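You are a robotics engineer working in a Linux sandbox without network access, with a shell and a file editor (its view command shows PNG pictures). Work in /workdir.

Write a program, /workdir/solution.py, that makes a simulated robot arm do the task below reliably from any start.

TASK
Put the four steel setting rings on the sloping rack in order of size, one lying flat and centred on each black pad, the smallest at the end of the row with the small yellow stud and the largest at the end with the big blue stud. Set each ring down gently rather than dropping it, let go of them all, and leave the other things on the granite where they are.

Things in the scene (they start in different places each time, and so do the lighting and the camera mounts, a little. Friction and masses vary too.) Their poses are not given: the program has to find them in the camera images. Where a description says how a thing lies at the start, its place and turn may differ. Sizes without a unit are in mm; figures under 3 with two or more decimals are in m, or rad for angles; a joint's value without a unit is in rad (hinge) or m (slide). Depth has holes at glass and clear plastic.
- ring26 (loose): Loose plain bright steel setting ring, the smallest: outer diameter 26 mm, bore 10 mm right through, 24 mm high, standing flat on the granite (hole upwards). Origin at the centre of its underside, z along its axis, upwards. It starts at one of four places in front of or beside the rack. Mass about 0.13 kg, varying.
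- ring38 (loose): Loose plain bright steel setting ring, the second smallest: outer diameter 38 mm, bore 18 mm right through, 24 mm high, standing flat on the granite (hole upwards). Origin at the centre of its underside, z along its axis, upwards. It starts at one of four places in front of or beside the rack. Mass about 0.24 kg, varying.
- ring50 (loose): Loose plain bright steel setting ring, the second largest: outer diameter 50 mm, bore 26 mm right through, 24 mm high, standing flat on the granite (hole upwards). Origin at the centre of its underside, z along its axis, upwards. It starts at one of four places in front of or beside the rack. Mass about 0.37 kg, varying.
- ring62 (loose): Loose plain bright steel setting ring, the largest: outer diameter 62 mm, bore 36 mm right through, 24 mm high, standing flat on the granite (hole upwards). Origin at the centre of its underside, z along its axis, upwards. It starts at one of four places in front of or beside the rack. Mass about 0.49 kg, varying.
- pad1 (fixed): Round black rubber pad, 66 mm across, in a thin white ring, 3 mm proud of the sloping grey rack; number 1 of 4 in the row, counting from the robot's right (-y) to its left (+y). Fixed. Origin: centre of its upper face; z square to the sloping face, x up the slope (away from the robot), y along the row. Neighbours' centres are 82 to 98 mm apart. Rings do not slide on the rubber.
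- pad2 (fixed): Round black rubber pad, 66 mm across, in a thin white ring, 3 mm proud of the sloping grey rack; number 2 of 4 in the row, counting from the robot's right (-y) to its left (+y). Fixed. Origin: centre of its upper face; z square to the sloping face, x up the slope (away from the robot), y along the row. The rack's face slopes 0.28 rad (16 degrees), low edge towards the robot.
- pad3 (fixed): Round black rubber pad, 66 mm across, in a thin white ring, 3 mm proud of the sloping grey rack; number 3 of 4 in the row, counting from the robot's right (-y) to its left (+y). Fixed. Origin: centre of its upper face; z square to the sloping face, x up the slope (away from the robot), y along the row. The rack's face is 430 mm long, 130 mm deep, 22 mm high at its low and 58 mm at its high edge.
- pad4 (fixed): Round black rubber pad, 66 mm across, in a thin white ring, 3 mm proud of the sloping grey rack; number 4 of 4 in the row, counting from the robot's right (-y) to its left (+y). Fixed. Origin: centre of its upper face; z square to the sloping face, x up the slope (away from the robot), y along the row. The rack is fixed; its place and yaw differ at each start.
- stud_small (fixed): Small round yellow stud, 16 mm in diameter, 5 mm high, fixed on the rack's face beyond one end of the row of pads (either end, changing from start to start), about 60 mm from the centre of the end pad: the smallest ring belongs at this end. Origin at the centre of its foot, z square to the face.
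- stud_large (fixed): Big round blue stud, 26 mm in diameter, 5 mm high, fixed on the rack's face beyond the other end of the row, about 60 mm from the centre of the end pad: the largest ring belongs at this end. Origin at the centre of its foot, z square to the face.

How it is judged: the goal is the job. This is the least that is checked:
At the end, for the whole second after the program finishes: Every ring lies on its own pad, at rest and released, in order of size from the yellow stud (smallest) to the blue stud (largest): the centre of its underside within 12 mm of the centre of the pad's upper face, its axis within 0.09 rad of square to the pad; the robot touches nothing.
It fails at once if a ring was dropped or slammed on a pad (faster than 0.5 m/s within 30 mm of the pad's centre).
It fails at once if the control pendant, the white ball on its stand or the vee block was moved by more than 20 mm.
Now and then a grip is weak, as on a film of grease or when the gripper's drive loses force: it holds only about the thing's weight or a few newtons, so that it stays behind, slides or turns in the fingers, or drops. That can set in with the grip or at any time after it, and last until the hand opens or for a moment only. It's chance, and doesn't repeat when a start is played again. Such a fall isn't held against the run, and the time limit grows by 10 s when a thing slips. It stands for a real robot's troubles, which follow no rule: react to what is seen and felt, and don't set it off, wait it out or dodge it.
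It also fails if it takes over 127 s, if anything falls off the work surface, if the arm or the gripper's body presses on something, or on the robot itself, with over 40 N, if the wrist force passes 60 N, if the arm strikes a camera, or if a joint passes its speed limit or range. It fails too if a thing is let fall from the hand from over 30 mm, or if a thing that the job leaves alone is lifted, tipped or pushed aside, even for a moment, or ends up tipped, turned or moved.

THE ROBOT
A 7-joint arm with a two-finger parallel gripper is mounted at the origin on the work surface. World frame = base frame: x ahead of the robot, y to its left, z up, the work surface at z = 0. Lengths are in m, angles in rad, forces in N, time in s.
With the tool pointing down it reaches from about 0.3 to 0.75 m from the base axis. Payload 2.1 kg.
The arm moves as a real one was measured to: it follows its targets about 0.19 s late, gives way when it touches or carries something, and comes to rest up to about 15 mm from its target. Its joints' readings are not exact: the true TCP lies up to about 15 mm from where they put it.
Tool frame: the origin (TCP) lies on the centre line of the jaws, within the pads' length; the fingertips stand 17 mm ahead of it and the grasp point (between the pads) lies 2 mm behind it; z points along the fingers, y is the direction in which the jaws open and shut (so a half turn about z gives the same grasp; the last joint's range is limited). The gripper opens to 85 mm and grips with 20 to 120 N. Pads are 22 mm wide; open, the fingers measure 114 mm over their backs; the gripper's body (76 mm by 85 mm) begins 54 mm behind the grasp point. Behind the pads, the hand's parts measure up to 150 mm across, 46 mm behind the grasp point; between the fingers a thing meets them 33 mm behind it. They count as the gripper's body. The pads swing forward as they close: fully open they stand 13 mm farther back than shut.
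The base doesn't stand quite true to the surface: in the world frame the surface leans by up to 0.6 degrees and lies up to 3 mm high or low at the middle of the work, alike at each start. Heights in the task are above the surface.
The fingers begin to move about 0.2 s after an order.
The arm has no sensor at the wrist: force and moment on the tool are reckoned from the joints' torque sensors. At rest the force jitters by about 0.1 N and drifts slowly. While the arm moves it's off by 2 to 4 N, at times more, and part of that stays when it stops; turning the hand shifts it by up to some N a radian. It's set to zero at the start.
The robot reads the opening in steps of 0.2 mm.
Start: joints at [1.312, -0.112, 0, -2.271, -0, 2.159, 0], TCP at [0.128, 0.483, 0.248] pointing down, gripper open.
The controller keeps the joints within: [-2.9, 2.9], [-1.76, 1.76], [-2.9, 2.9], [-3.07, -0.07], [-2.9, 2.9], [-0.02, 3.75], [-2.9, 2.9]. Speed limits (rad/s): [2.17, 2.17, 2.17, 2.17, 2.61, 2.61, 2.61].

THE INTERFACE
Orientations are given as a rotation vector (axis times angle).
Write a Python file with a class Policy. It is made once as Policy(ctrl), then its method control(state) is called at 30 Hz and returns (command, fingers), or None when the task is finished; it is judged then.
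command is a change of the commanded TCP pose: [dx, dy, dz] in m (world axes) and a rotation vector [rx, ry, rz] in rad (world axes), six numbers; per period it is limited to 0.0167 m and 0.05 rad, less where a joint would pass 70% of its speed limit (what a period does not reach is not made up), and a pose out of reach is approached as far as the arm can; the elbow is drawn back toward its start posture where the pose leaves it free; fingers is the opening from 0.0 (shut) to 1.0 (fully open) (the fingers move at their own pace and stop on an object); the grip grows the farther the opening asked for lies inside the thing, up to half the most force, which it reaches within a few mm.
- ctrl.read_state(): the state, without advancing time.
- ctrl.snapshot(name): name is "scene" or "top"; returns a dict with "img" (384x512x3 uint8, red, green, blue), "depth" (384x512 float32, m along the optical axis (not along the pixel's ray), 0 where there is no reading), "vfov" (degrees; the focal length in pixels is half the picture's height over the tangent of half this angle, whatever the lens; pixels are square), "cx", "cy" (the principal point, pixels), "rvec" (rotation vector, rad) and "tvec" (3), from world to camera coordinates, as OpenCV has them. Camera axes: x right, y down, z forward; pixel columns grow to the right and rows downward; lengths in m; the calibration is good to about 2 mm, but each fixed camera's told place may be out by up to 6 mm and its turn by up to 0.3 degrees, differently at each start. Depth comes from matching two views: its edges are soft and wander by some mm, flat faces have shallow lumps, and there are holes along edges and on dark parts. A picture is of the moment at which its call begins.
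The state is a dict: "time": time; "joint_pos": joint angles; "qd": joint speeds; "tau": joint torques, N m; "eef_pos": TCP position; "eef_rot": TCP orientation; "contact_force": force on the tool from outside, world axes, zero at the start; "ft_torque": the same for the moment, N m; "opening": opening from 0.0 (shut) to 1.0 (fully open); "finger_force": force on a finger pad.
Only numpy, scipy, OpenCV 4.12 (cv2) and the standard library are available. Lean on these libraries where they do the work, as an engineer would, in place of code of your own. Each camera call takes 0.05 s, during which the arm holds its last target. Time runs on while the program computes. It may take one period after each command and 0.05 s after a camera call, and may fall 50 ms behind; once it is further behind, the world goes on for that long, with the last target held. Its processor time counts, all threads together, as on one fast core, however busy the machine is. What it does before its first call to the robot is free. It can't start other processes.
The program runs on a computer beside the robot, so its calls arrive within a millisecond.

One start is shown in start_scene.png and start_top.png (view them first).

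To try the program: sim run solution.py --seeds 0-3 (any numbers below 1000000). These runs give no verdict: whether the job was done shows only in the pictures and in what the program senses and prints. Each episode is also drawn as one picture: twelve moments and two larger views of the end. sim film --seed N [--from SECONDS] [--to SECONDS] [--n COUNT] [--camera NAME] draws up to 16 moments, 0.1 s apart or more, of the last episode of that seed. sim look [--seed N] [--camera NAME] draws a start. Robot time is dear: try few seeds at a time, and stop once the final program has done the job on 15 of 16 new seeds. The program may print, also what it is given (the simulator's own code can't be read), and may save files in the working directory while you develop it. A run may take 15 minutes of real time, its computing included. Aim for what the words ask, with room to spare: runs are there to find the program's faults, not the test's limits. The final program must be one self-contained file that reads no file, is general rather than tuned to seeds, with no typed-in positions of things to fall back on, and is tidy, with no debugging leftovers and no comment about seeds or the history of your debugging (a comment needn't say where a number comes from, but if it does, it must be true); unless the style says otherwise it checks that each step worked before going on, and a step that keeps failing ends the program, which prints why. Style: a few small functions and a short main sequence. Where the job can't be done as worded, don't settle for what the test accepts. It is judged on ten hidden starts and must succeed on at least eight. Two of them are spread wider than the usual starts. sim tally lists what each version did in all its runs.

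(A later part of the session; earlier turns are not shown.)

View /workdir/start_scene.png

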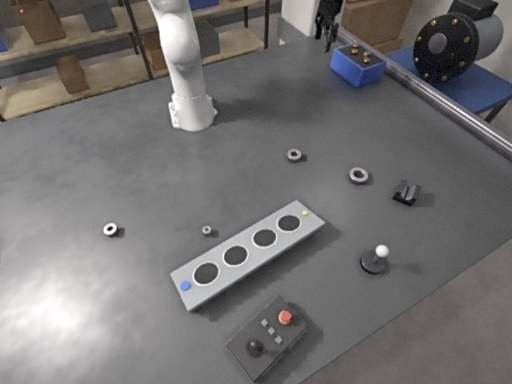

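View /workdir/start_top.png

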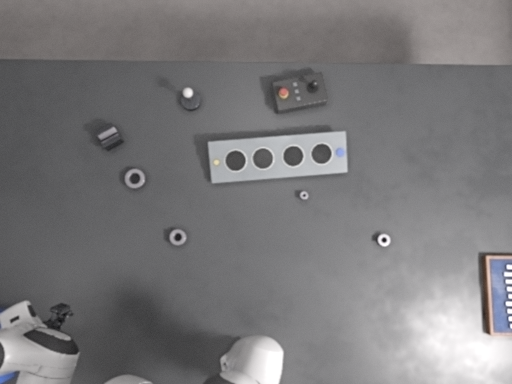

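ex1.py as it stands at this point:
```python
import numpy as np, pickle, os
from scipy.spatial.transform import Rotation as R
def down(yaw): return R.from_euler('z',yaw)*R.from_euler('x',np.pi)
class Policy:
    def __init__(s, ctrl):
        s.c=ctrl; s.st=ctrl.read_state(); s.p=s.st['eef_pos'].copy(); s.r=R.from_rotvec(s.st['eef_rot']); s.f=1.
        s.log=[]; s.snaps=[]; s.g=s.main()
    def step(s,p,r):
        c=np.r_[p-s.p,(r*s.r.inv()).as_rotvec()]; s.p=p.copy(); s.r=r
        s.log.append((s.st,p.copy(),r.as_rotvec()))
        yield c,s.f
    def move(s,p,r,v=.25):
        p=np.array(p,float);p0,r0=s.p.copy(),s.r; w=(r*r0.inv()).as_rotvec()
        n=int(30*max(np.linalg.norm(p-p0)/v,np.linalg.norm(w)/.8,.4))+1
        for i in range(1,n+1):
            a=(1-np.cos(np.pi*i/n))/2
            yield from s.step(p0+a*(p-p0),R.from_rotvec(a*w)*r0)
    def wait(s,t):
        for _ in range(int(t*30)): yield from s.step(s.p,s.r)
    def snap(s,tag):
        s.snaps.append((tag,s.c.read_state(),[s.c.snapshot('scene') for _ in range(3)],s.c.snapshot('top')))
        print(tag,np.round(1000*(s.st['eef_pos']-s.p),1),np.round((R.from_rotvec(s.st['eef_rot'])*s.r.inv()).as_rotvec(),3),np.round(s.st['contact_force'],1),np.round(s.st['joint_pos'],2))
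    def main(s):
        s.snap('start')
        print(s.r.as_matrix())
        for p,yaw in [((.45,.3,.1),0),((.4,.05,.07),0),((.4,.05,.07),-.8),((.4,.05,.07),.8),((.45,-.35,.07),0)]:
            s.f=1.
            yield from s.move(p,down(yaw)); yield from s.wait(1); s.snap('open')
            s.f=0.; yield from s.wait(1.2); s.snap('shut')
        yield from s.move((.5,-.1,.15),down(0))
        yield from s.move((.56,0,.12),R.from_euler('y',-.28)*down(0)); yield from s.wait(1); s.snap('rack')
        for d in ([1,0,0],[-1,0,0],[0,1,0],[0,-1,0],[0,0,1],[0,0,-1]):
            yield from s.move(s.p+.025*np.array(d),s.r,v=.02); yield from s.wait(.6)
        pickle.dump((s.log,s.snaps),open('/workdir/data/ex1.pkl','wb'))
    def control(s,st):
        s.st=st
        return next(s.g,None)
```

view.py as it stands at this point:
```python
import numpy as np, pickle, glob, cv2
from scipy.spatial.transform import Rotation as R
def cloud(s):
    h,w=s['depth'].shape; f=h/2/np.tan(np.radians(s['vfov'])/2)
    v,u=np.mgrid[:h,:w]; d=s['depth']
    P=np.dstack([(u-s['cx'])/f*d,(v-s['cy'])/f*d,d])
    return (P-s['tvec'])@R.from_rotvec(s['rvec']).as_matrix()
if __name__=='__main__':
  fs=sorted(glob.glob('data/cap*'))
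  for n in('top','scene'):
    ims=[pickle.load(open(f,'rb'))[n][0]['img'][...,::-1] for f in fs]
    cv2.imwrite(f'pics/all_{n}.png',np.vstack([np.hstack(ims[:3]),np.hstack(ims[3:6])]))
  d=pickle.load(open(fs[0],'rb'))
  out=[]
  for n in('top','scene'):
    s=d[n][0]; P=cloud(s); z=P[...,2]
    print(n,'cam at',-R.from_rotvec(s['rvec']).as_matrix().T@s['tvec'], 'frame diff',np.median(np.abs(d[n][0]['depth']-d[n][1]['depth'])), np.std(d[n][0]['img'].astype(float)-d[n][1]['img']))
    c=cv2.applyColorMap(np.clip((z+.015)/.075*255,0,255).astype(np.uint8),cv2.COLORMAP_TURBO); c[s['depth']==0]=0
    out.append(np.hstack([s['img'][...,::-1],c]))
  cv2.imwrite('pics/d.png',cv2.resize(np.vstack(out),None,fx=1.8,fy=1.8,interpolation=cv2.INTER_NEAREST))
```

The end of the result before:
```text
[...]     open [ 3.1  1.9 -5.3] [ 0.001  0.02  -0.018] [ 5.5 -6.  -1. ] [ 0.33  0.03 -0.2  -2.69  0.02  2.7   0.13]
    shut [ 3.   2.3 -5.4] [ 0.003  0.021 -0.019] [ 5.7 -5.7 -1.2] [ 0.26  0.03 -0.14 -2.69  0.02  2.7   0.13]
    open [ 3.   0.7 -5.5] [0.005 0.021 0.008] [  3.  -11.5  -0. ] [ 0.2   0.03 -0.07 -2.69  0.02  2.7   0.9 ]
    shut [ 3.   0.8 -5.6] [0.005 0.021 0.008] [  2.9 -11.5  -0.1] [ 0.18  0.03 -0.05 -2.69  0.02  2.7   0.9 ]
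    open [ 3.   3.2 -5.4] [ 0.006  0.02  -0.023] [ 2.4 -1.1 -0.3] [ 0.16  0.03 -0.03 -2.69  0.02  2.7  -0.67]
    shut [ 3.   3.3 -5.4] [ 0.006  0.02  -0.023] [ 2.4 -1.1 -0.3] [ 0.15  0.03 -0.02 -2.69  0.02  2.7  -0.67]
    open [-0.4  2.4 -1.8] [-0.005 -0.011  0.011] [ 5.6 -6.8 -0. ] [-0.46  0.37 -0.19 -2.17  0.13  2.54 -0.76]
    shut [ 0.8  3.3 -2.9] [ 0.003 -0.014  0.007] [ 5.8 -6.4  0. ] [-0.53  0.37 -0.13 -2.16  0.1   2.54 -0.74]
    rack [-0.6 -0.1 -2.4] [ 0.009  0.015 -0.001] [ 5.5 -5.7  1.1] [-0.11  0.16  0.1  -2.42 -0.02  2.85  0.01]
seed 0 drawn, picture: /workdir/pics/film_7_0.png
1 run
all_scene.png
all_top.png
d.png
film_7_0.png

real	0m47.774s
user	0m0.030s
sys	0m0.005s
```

```bash
cd /workdir; cat > v1.py <<'E'
import numpy as np, pickle, cv2
from view import *
log,snaps=pickle.load(open('data/ex1.pkl','rb'))
def proj(s,p):
    f=192/np.tan(np.radians(s['vfov'])/2); q=R.from_rotvec(s['rvec']).apply(p)+s['tvec']
    return q[...,:2]/q[...,2:]*f+[s['cx'],s['cy']]
T=[]
for tag,st,sc,top in snaps[1:]:
    s=sc[0]; u,v=proj(s,st['eef_pos']).round().astype(int)
    P=cloud(s); z=P[...,2]-st['eef_pos'][2]
    c=cv2.applyColorMap(np.clip((z+.04)/.14*255,0,255).astype(np.uint8),cv2.COLORMAP_TURBO); c[s['depth']==0]=0
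    t=[cv2.resize(a[v-45:v+25,u-35:u+35],None,fx=4,fy=4,interpolation=cv2.INTER_NEAREST) for a in (np.ascontiguousarray(s['img'][...,::-1]),c)]
    for a in t: cv2.circle(a,(35*4+2,45*4+2),3,(0,0,255),1)
    T.append(np.vstack(t))
T.append(T[0]*0)
cv2.imwrite('pics/d.png',np.vstack([np.hstack(T[:6]),np.hstack(T[6:])]))
try:
    import matplotlib; matplotlib.use('Agg'); import matplotlib.pyplot as plt
    t=np.array([l[0]['time'] for l in log]); e=np.array([l[0]['eef_pos'] for l in log]); p=np.array([l[1] for l in log]); F=np.array([l[0]['contact_force'] for l in log])
    fig,ax=plt.subplots(4,1,figsize=(16,12))
    ax[0].plot(t,1000*(e-p)); ax[0].set_ylim(-20,20);ax[1].plot(t,F); m=t>23
    ax[2].plot(t[m],1000*(e-p[m][0])[m]); ax[2].plot(t[m],1000*(p-p[m][0])[m],'--')
    ax[3].plot(t,[l[0]['opening'] for l in log])
    for a in ax:a.grid()
    plt.savefig('pics/p.png')
except Exception as ex: print(ex)
E
python3 v1.py
```

View /workdir/pics/d.png

View /workdir/pics/film_7_0.png

```text
No module named 'matplotlib'
```

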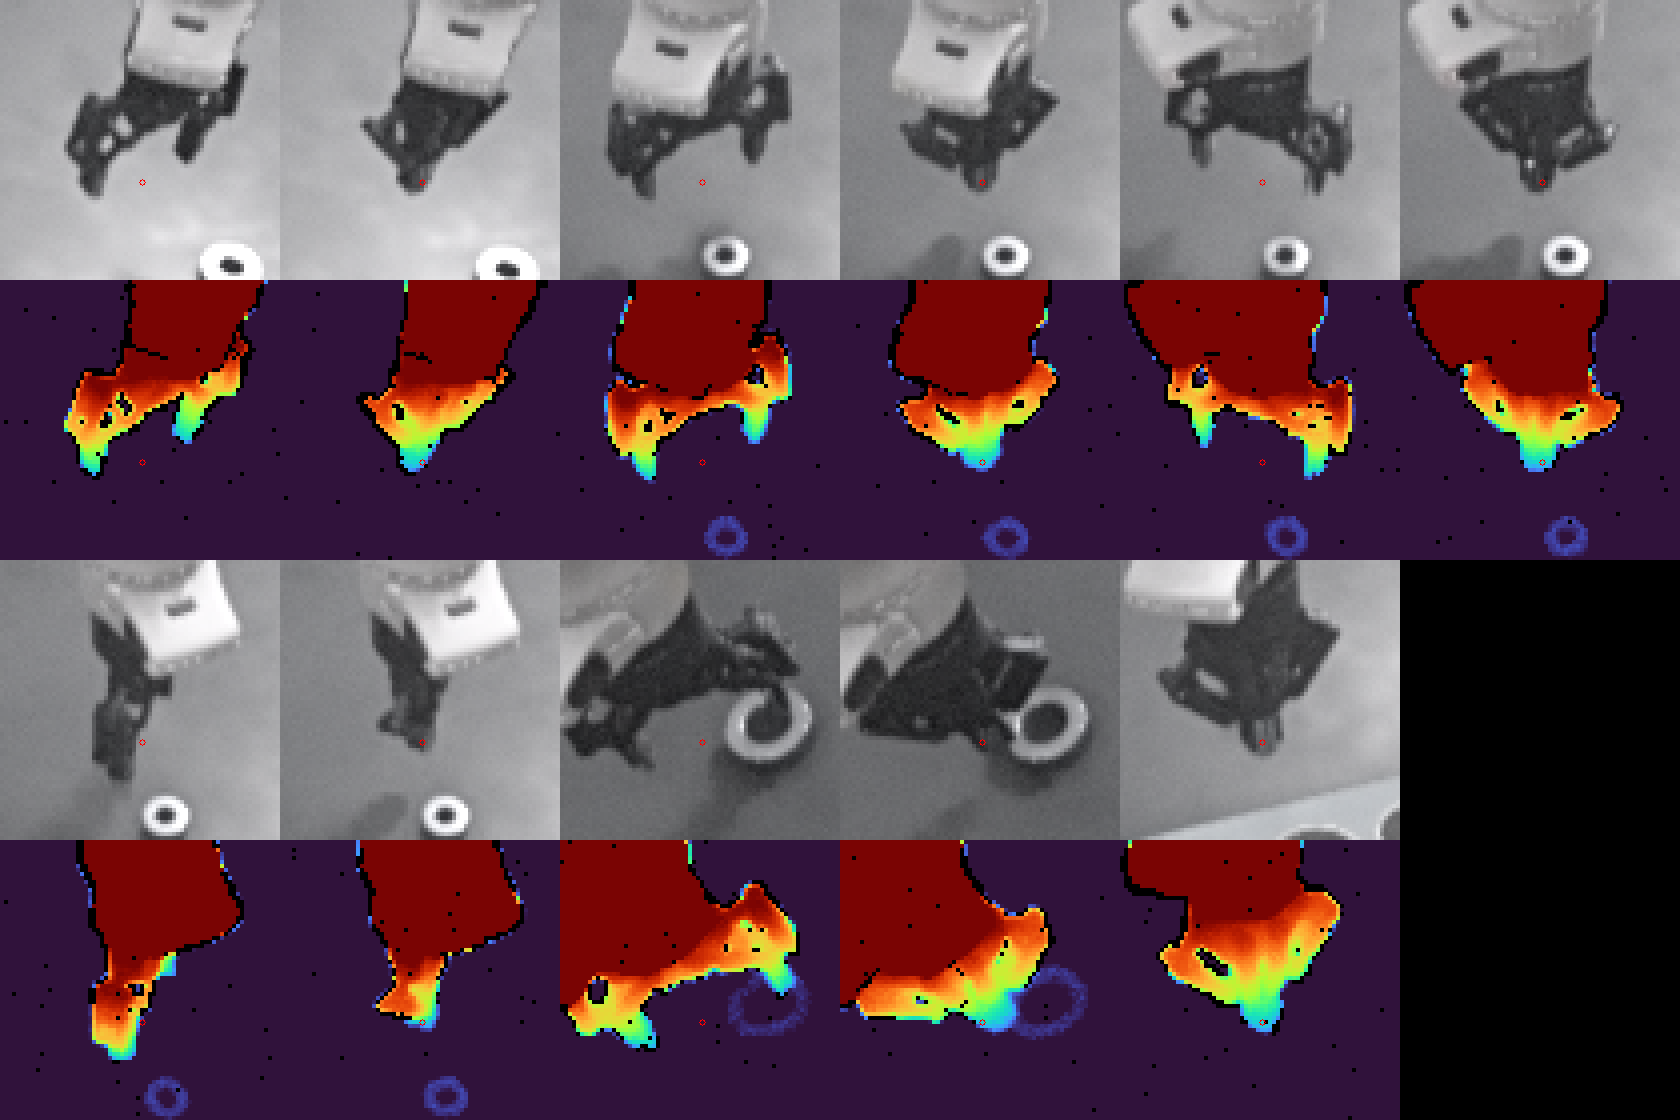

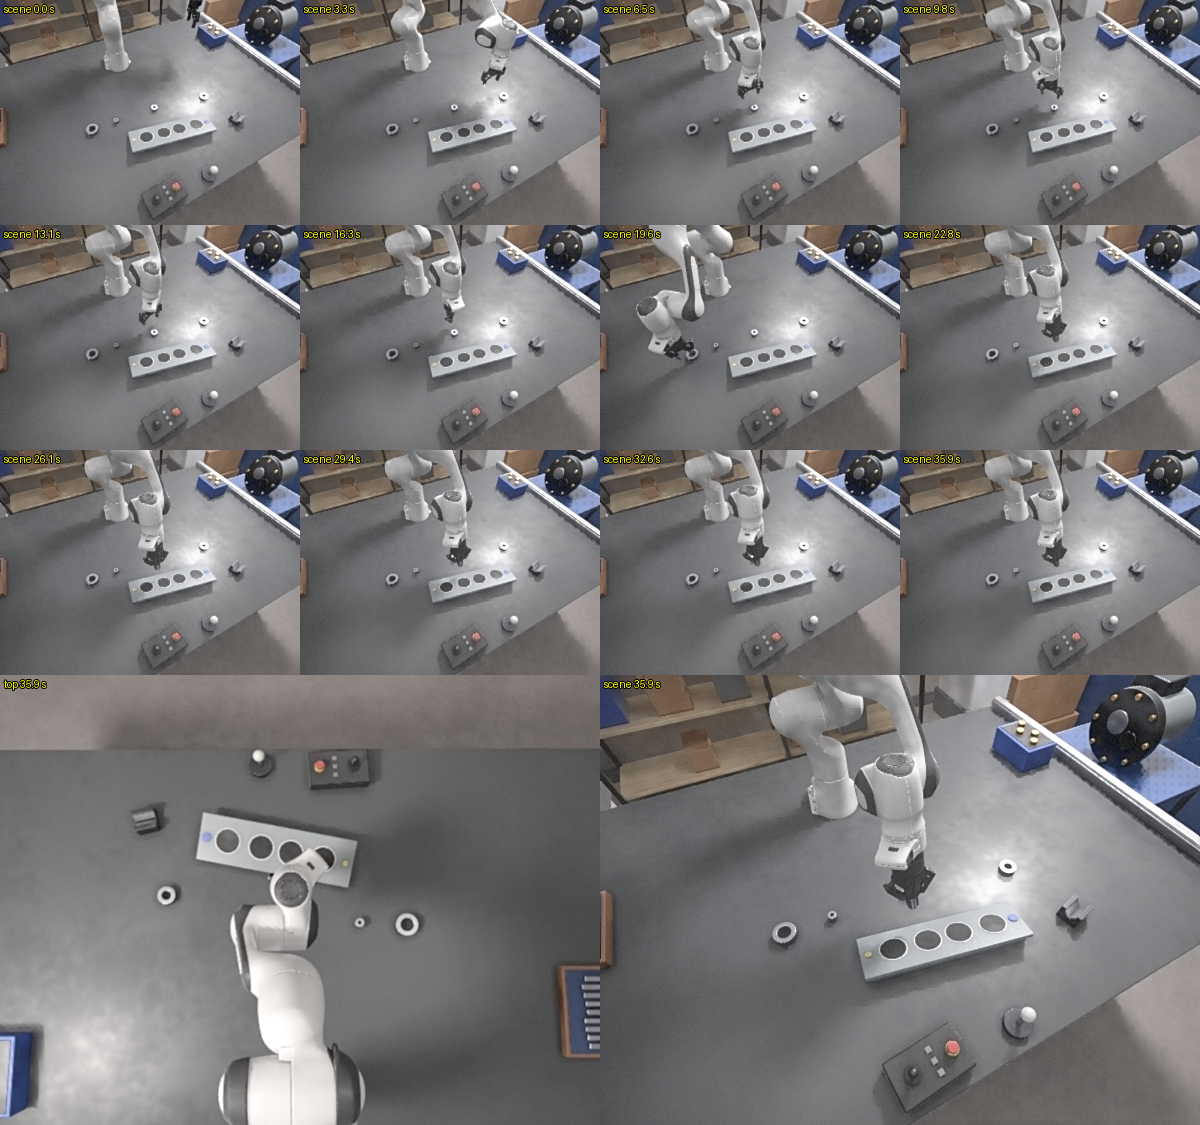

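```bash
cd /workdir; cat > plot.py <<'E'
import numpy as np, cv2
C=[(0,0,255),(0,160,0),(255,0,0),(0,160,255),(255,0,255),(160,160,0),(0,0,0)]
def panel(t,Y,title,lim=None,w=1600,h=260):
    Y=np.array(Y,float).reshape(len(t),-1); lo,hi=lim or (Y.min(),Y.max()+1e-9)
    im=np.full((h,w,3),255,np.uint8)
    X=lambda x:50+(x-t[0])/(t[-1]-t[0])*(w-60); V=lambda y:h-15-(y-lo)/(hi-lo)*(h-30)
    for y in np.linspace(lo,hi,9):
        cv2.line(im,(50,int(V(y))),(w,int(V(y))),(220,)*3); cv2.putText(im,'%.1f'%y,(0,int(V(y))+4),0,.4,(0,0,0))
    for x in range(int(t[0])+1,int(t[-1])+1,max(1,int((t[-1]-t[0])/40))):
        cv2.line(im,(int(X(x)),0),(int(X(x)),h),(220,)*3); cv2.putText(im,str(x),(int(X(x)),h-2),0,.4,(0,0,0))
    for k in range(Y.shape[1]): cv2.polylines(im,[np.c_[X(t),np.clip(V(Y[:,k]),0,h)].astype(np.int32)],False,C[k%7],1,cv2.LINE_AA)
    cv2.putText(im,title,(60,14),0,.5,(0,0,0)); return im
E
cat > v2.py <<'E'
import pickle
from view import *
from plot import *
log,snaps=pickle.load(open('data/ex1.pkl','rb'))
t=np.array([l[0]['time'] for l in log]); e=np.array([l[0]['eef_pos'] for l in log]); p=np.array([l[1] for l in log]); F=np.array([l[0]['contact_force'] for l in log])
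m=t>24
cv2.imwrite('pics/p.png',np.vstack([panel(t,1000*(e-p),'err',(-20,20)),panel(t,F,'F',(-12,12)),panel(t[m],1000*(np.c_[e,p]-np.r_[p[m][0],p[m][0]])[m],'slow'),panel(t[m],F[m],'F'),panel(t,[l[0]['opening']*85 for l in log],'op')]))
T=[]
for tag,st,sc,top in snaps[1:]:
    P=np.vstack([cloud(s)[s['depth']>0] for s in sc]); Q=R.from_rotvec(st['eef_rot']).inv().apply(P-st['eef_pos'])*1000
    Q=Q[(abs(Q[:,0])<60)&(abs(Q[:,1])<90)&(Q[:,2]<35)&(Q[:,2]>-90)]
    im=np.full((300,540,3),255,np.uint8)
    for x in range(-80,81,10):
        cv2.line(im,(180+2*x,0),(180+2*x,300),(230 if x else 150,)*3); cv2.line(im,(0,200+2*x),(540,200+2*x),(230 if x else 150,)*3)
    for x in range(-40,41,10): cv2.line(im,(450+2*x,0),(450+2*x,300),(230 if x else 150,)*3)
    for q in Q:
        c=(0,0,255) if q[1]>0 else (255,0,0)
        cv2.circle(im,(int(180+2*q[1]),int(200+2*q[2])),1,c,-1);cv2.circle(im,(int(450+2*q[0]),int(200+2*q[2])),1,c,-1)
    T.append(im)
T.append(T[0]*0)
cv2.imwrite('pics/d.png',np.vstack([np.hstack(T[i:i+3]) for i in range(0,12,3)]))
E
python3 v2.py
```

View /workdir/pics/d.png

View /workdir/pics/p.png

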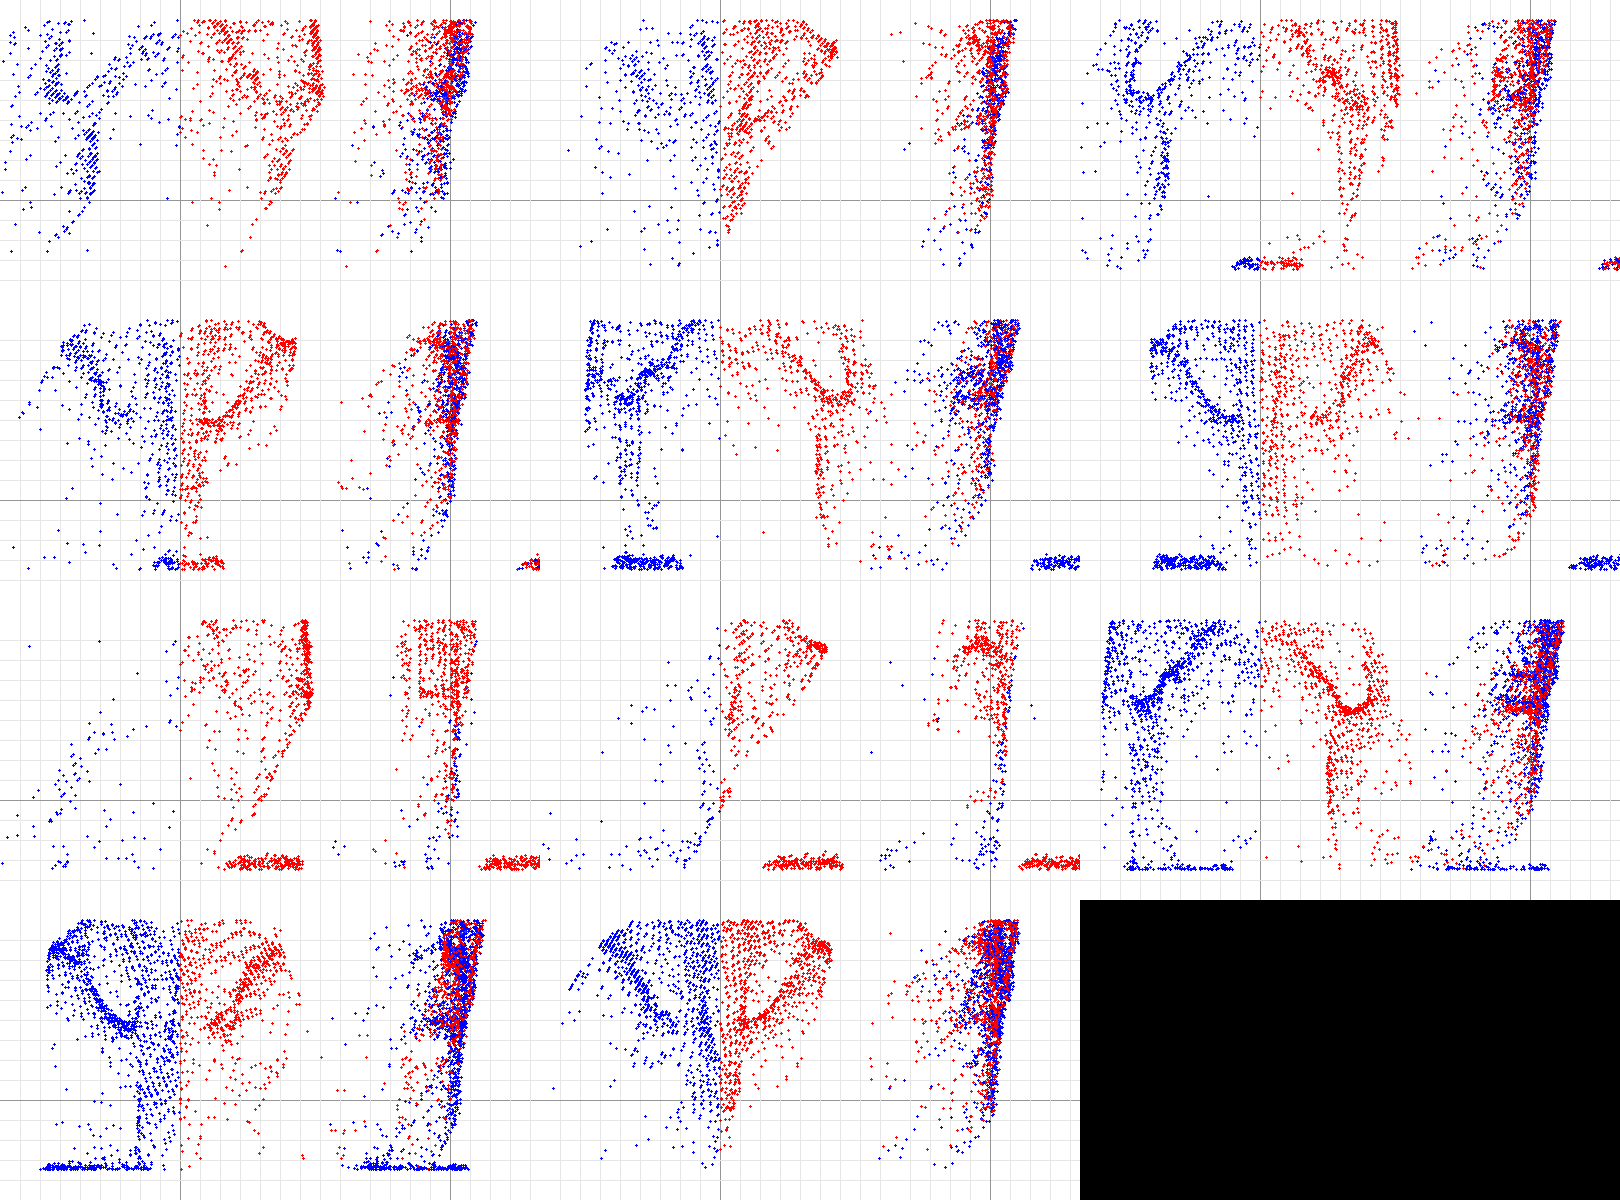

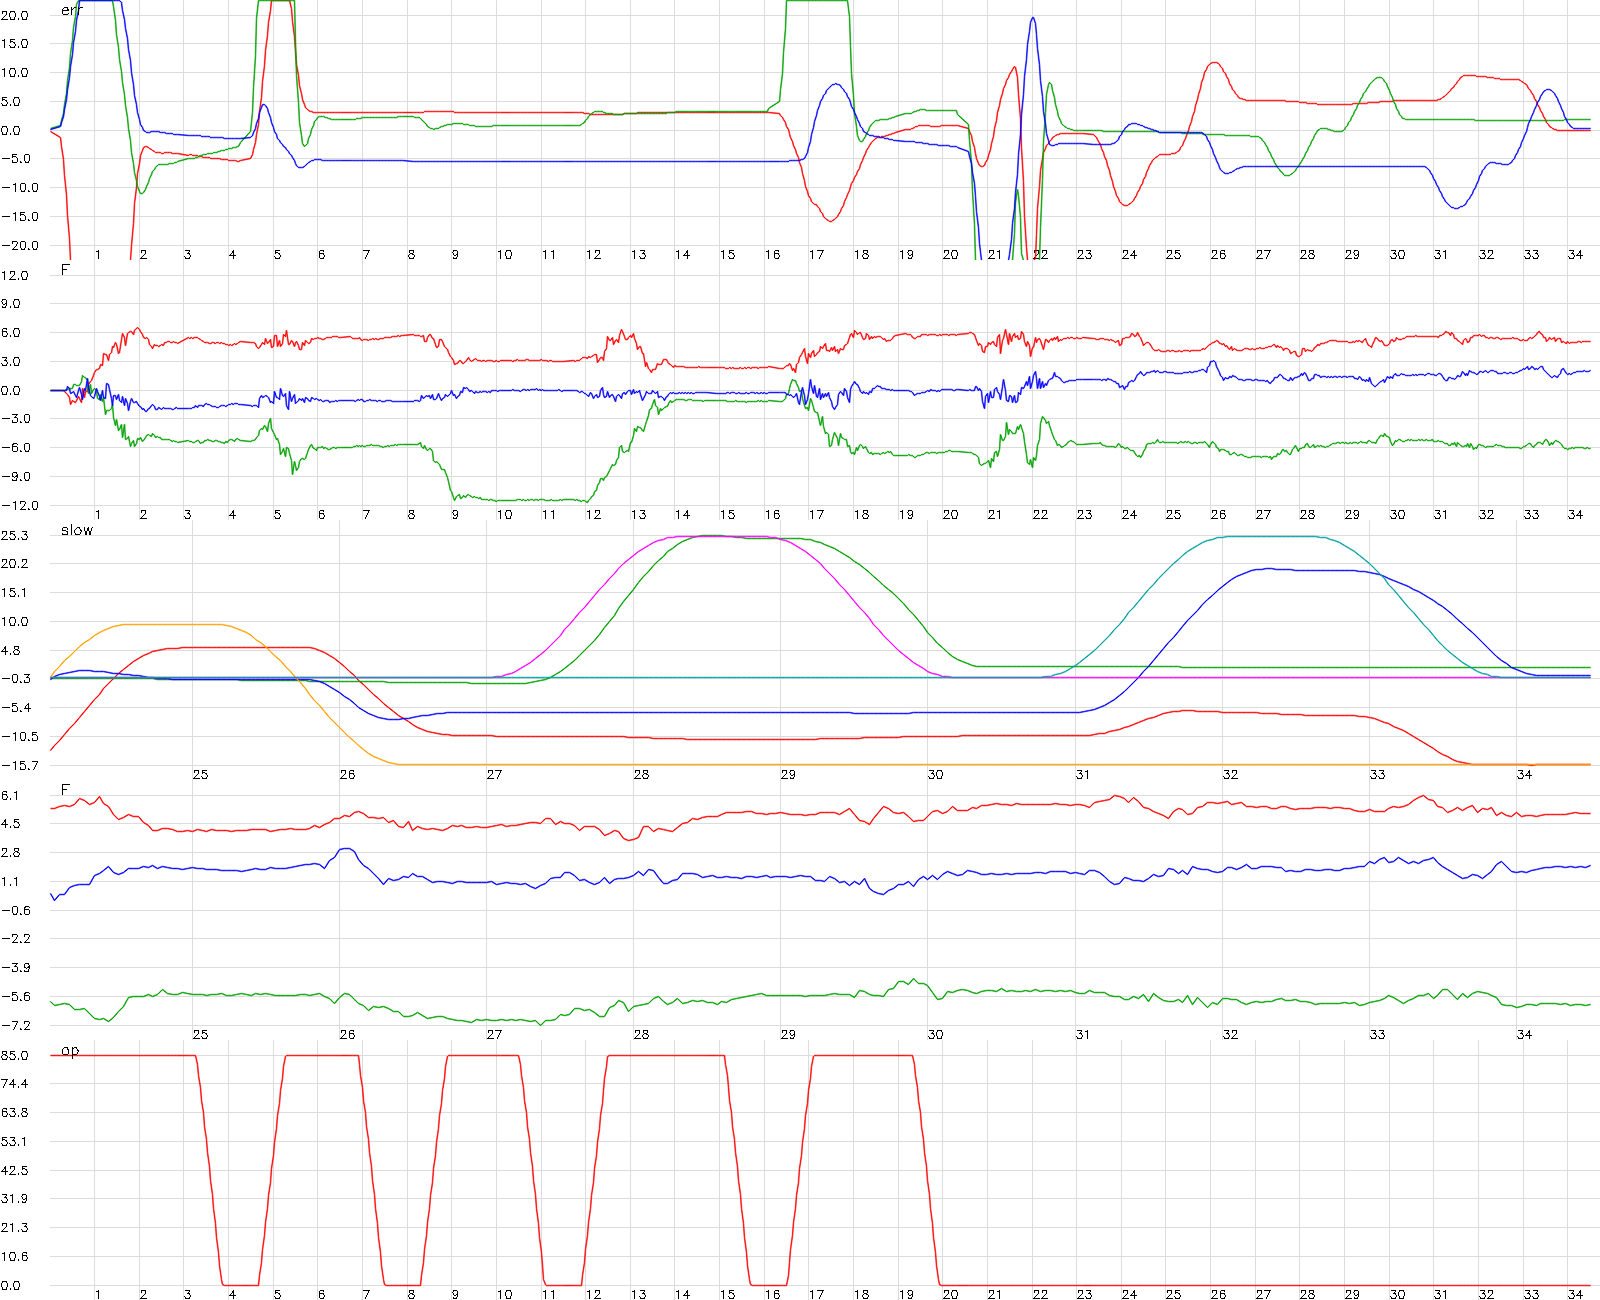

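```bash
cd /workdir; cat > per.py <<'E'
import numpy as np, cv2, pickle, glob, time, warnings
from scipy import ndimage
from scipy.spatial.transform import Rotation as R
RINGS={0.026:0.010,0.038:0.018,0.050:0.026,0.062:0.036}
H=.024; CELL=.002
class View:
    def __init__(s,shots,fix=(np.eye(3),np.zeros(3))):
        a=shots[0]; s.img=np.mean([x['img'] for x in shots],0,dtype=np.float32)
        D=np.array([x['depth'] for x in shots]); n=(D>0).sum(0)
        s.depth=np.where(n>0,D.sum(0)/np.maximum(n,1),np.nan).astype(np.float32)
        s.f=192/np.tan(np.radians(a['vfov'])/2); s.c=np.array([a['cx'],a['cy']])
        s.rot=R.from_rotvec(a['rvec']).as_matrix().T; s.eye=-s.rot@a['tvec']
        v,u=np.indices(s.depth.shape)
        s.pts=(np.dstack([(u-s.c[0])/s.f,(v-s.c[1])/s.f,np.ones(u.shape)])*s.depth[...,None])@s.rot.T+s.eye
    def shift(s,Rm,t):
        s.rot=Rm@s.rot; s.eye=Rm@s.eye+t; s.pts=s.pts@Rm.T+t
    def sample(s,layer,P):
        q=(P-s.eye)@s.rot; uv=(q[...,:2]/q[...,2:]*s.f+s.c).astype(np.float32)
        return cv2.remap(layer.astype(np.float32),uv,None,cv2.INTER_LINEAR,borderValue=np.nan)
def plane(P,tols):
    keep=np.ones(len(P),bool)
    for t in tols:
        c=P[keep].mean(0); n=np.linalg.eigh(np.cov(P[keep].T))[1][:,0]; n*=np.sign(n[2])
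        keep=abs((P-c)@n)<t
    return c,n
def level(v):
    P=v.pts.reshape(-1,3); P=P[(abs(P[:,0]-.5)<.3)&(abs(P[:,1])<.5)&(abs(P[:,2])<.02)]
    c,n=plane(P,(.008,.005,.004,.004)); Rm=R.align_vectors([[0,0,1]],[n])[0].as_matrix()
    v.shift(Rm,c*[1,1,0]-Rm@c); return c,n
def grid(o,ax,hx,hy,cell):
    a,b=np.mgrid[-round(hx/cell):round(hx/cell)+1,-round(hy/cell):round(hy/cell)+1]*cell
    return o+a[...,None]*ax[:,0]+b[...,None]*ax[:,1]
if __name__=='__main__':
  rows=[]
  for f in sorted(glob.glob('data/cap*')):
    d=pickle.load(open(f,'rb')); row=[]
    for n in('scene','top'):
        v=View(d[n]); c,nn=level(v); print(n,c.round(4),nn.round(4))
        G=grid(np.array([.55,0,H]),np.eye(3),.25,.48,.002)
        im=v.sample(v.img,G); z=v.sample(v.pts[...,2],G)
        c=cv2.applyColorMap(np.clip((np.nan_to_num(z)+.005)/.04*255,0,255).astype(np.uint8),cv2.COLORMAP_TURBO)
        row+= [np.nan_to_num(im)[...,::-1].astype(np.uint8),c]
    rows.append(np.hstack(row))
  cv2.imwrite('pics/d.png',np.vstack(rows))
E
python3 per.py
```

View /workdir/pics/d.png

```text
scene [ 0.545  -0.0962  0.0022] [0.0036 0.002  1.    ]
top [ 0.4758 -0.0144  0.0051] [0.0049 0.0037 1.    ]
scene [ 0.5368 -0.0857  0.0014] [ 0.0045 -0.0049  1.    ]
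top [ 0.4667 -0.0056  0.0094] [1.9e-03 3.0e-04 1.0e+00]
scene [ 5.371e-01 -1.143e-01  1.000e-04] [ 0.004  -0.0028  1.    ]
top [ 4.669e-01 -2.190e-02  3.000e-04] [ 0.0067 -0.0047  1.    ]
scene [ 0.5405 -0.0935  0.0085] [ 0.0093 -0.0035  1.    ]
top [ 0.47   -0.0088  0.0043] [ 5.1e-03 -7.0e-04  1.0e+00]
scene [ 0.5444 -0.0936  0.0048] [ 7.6e-03 -7.0e-04  1.0e+00]
top [ 0.4713 -0.0138 -0.0006] [6.6e-03 9.0e-04 1.0e+00]
scene [ 0.5328 -0.0966  0.0024] [0.0071 0.002  1.    ]
top [ 4.675e-01 -2.900e-03  4.000e-04] [ 4.9e-03 -1.0e-04  1.0e+00]
```

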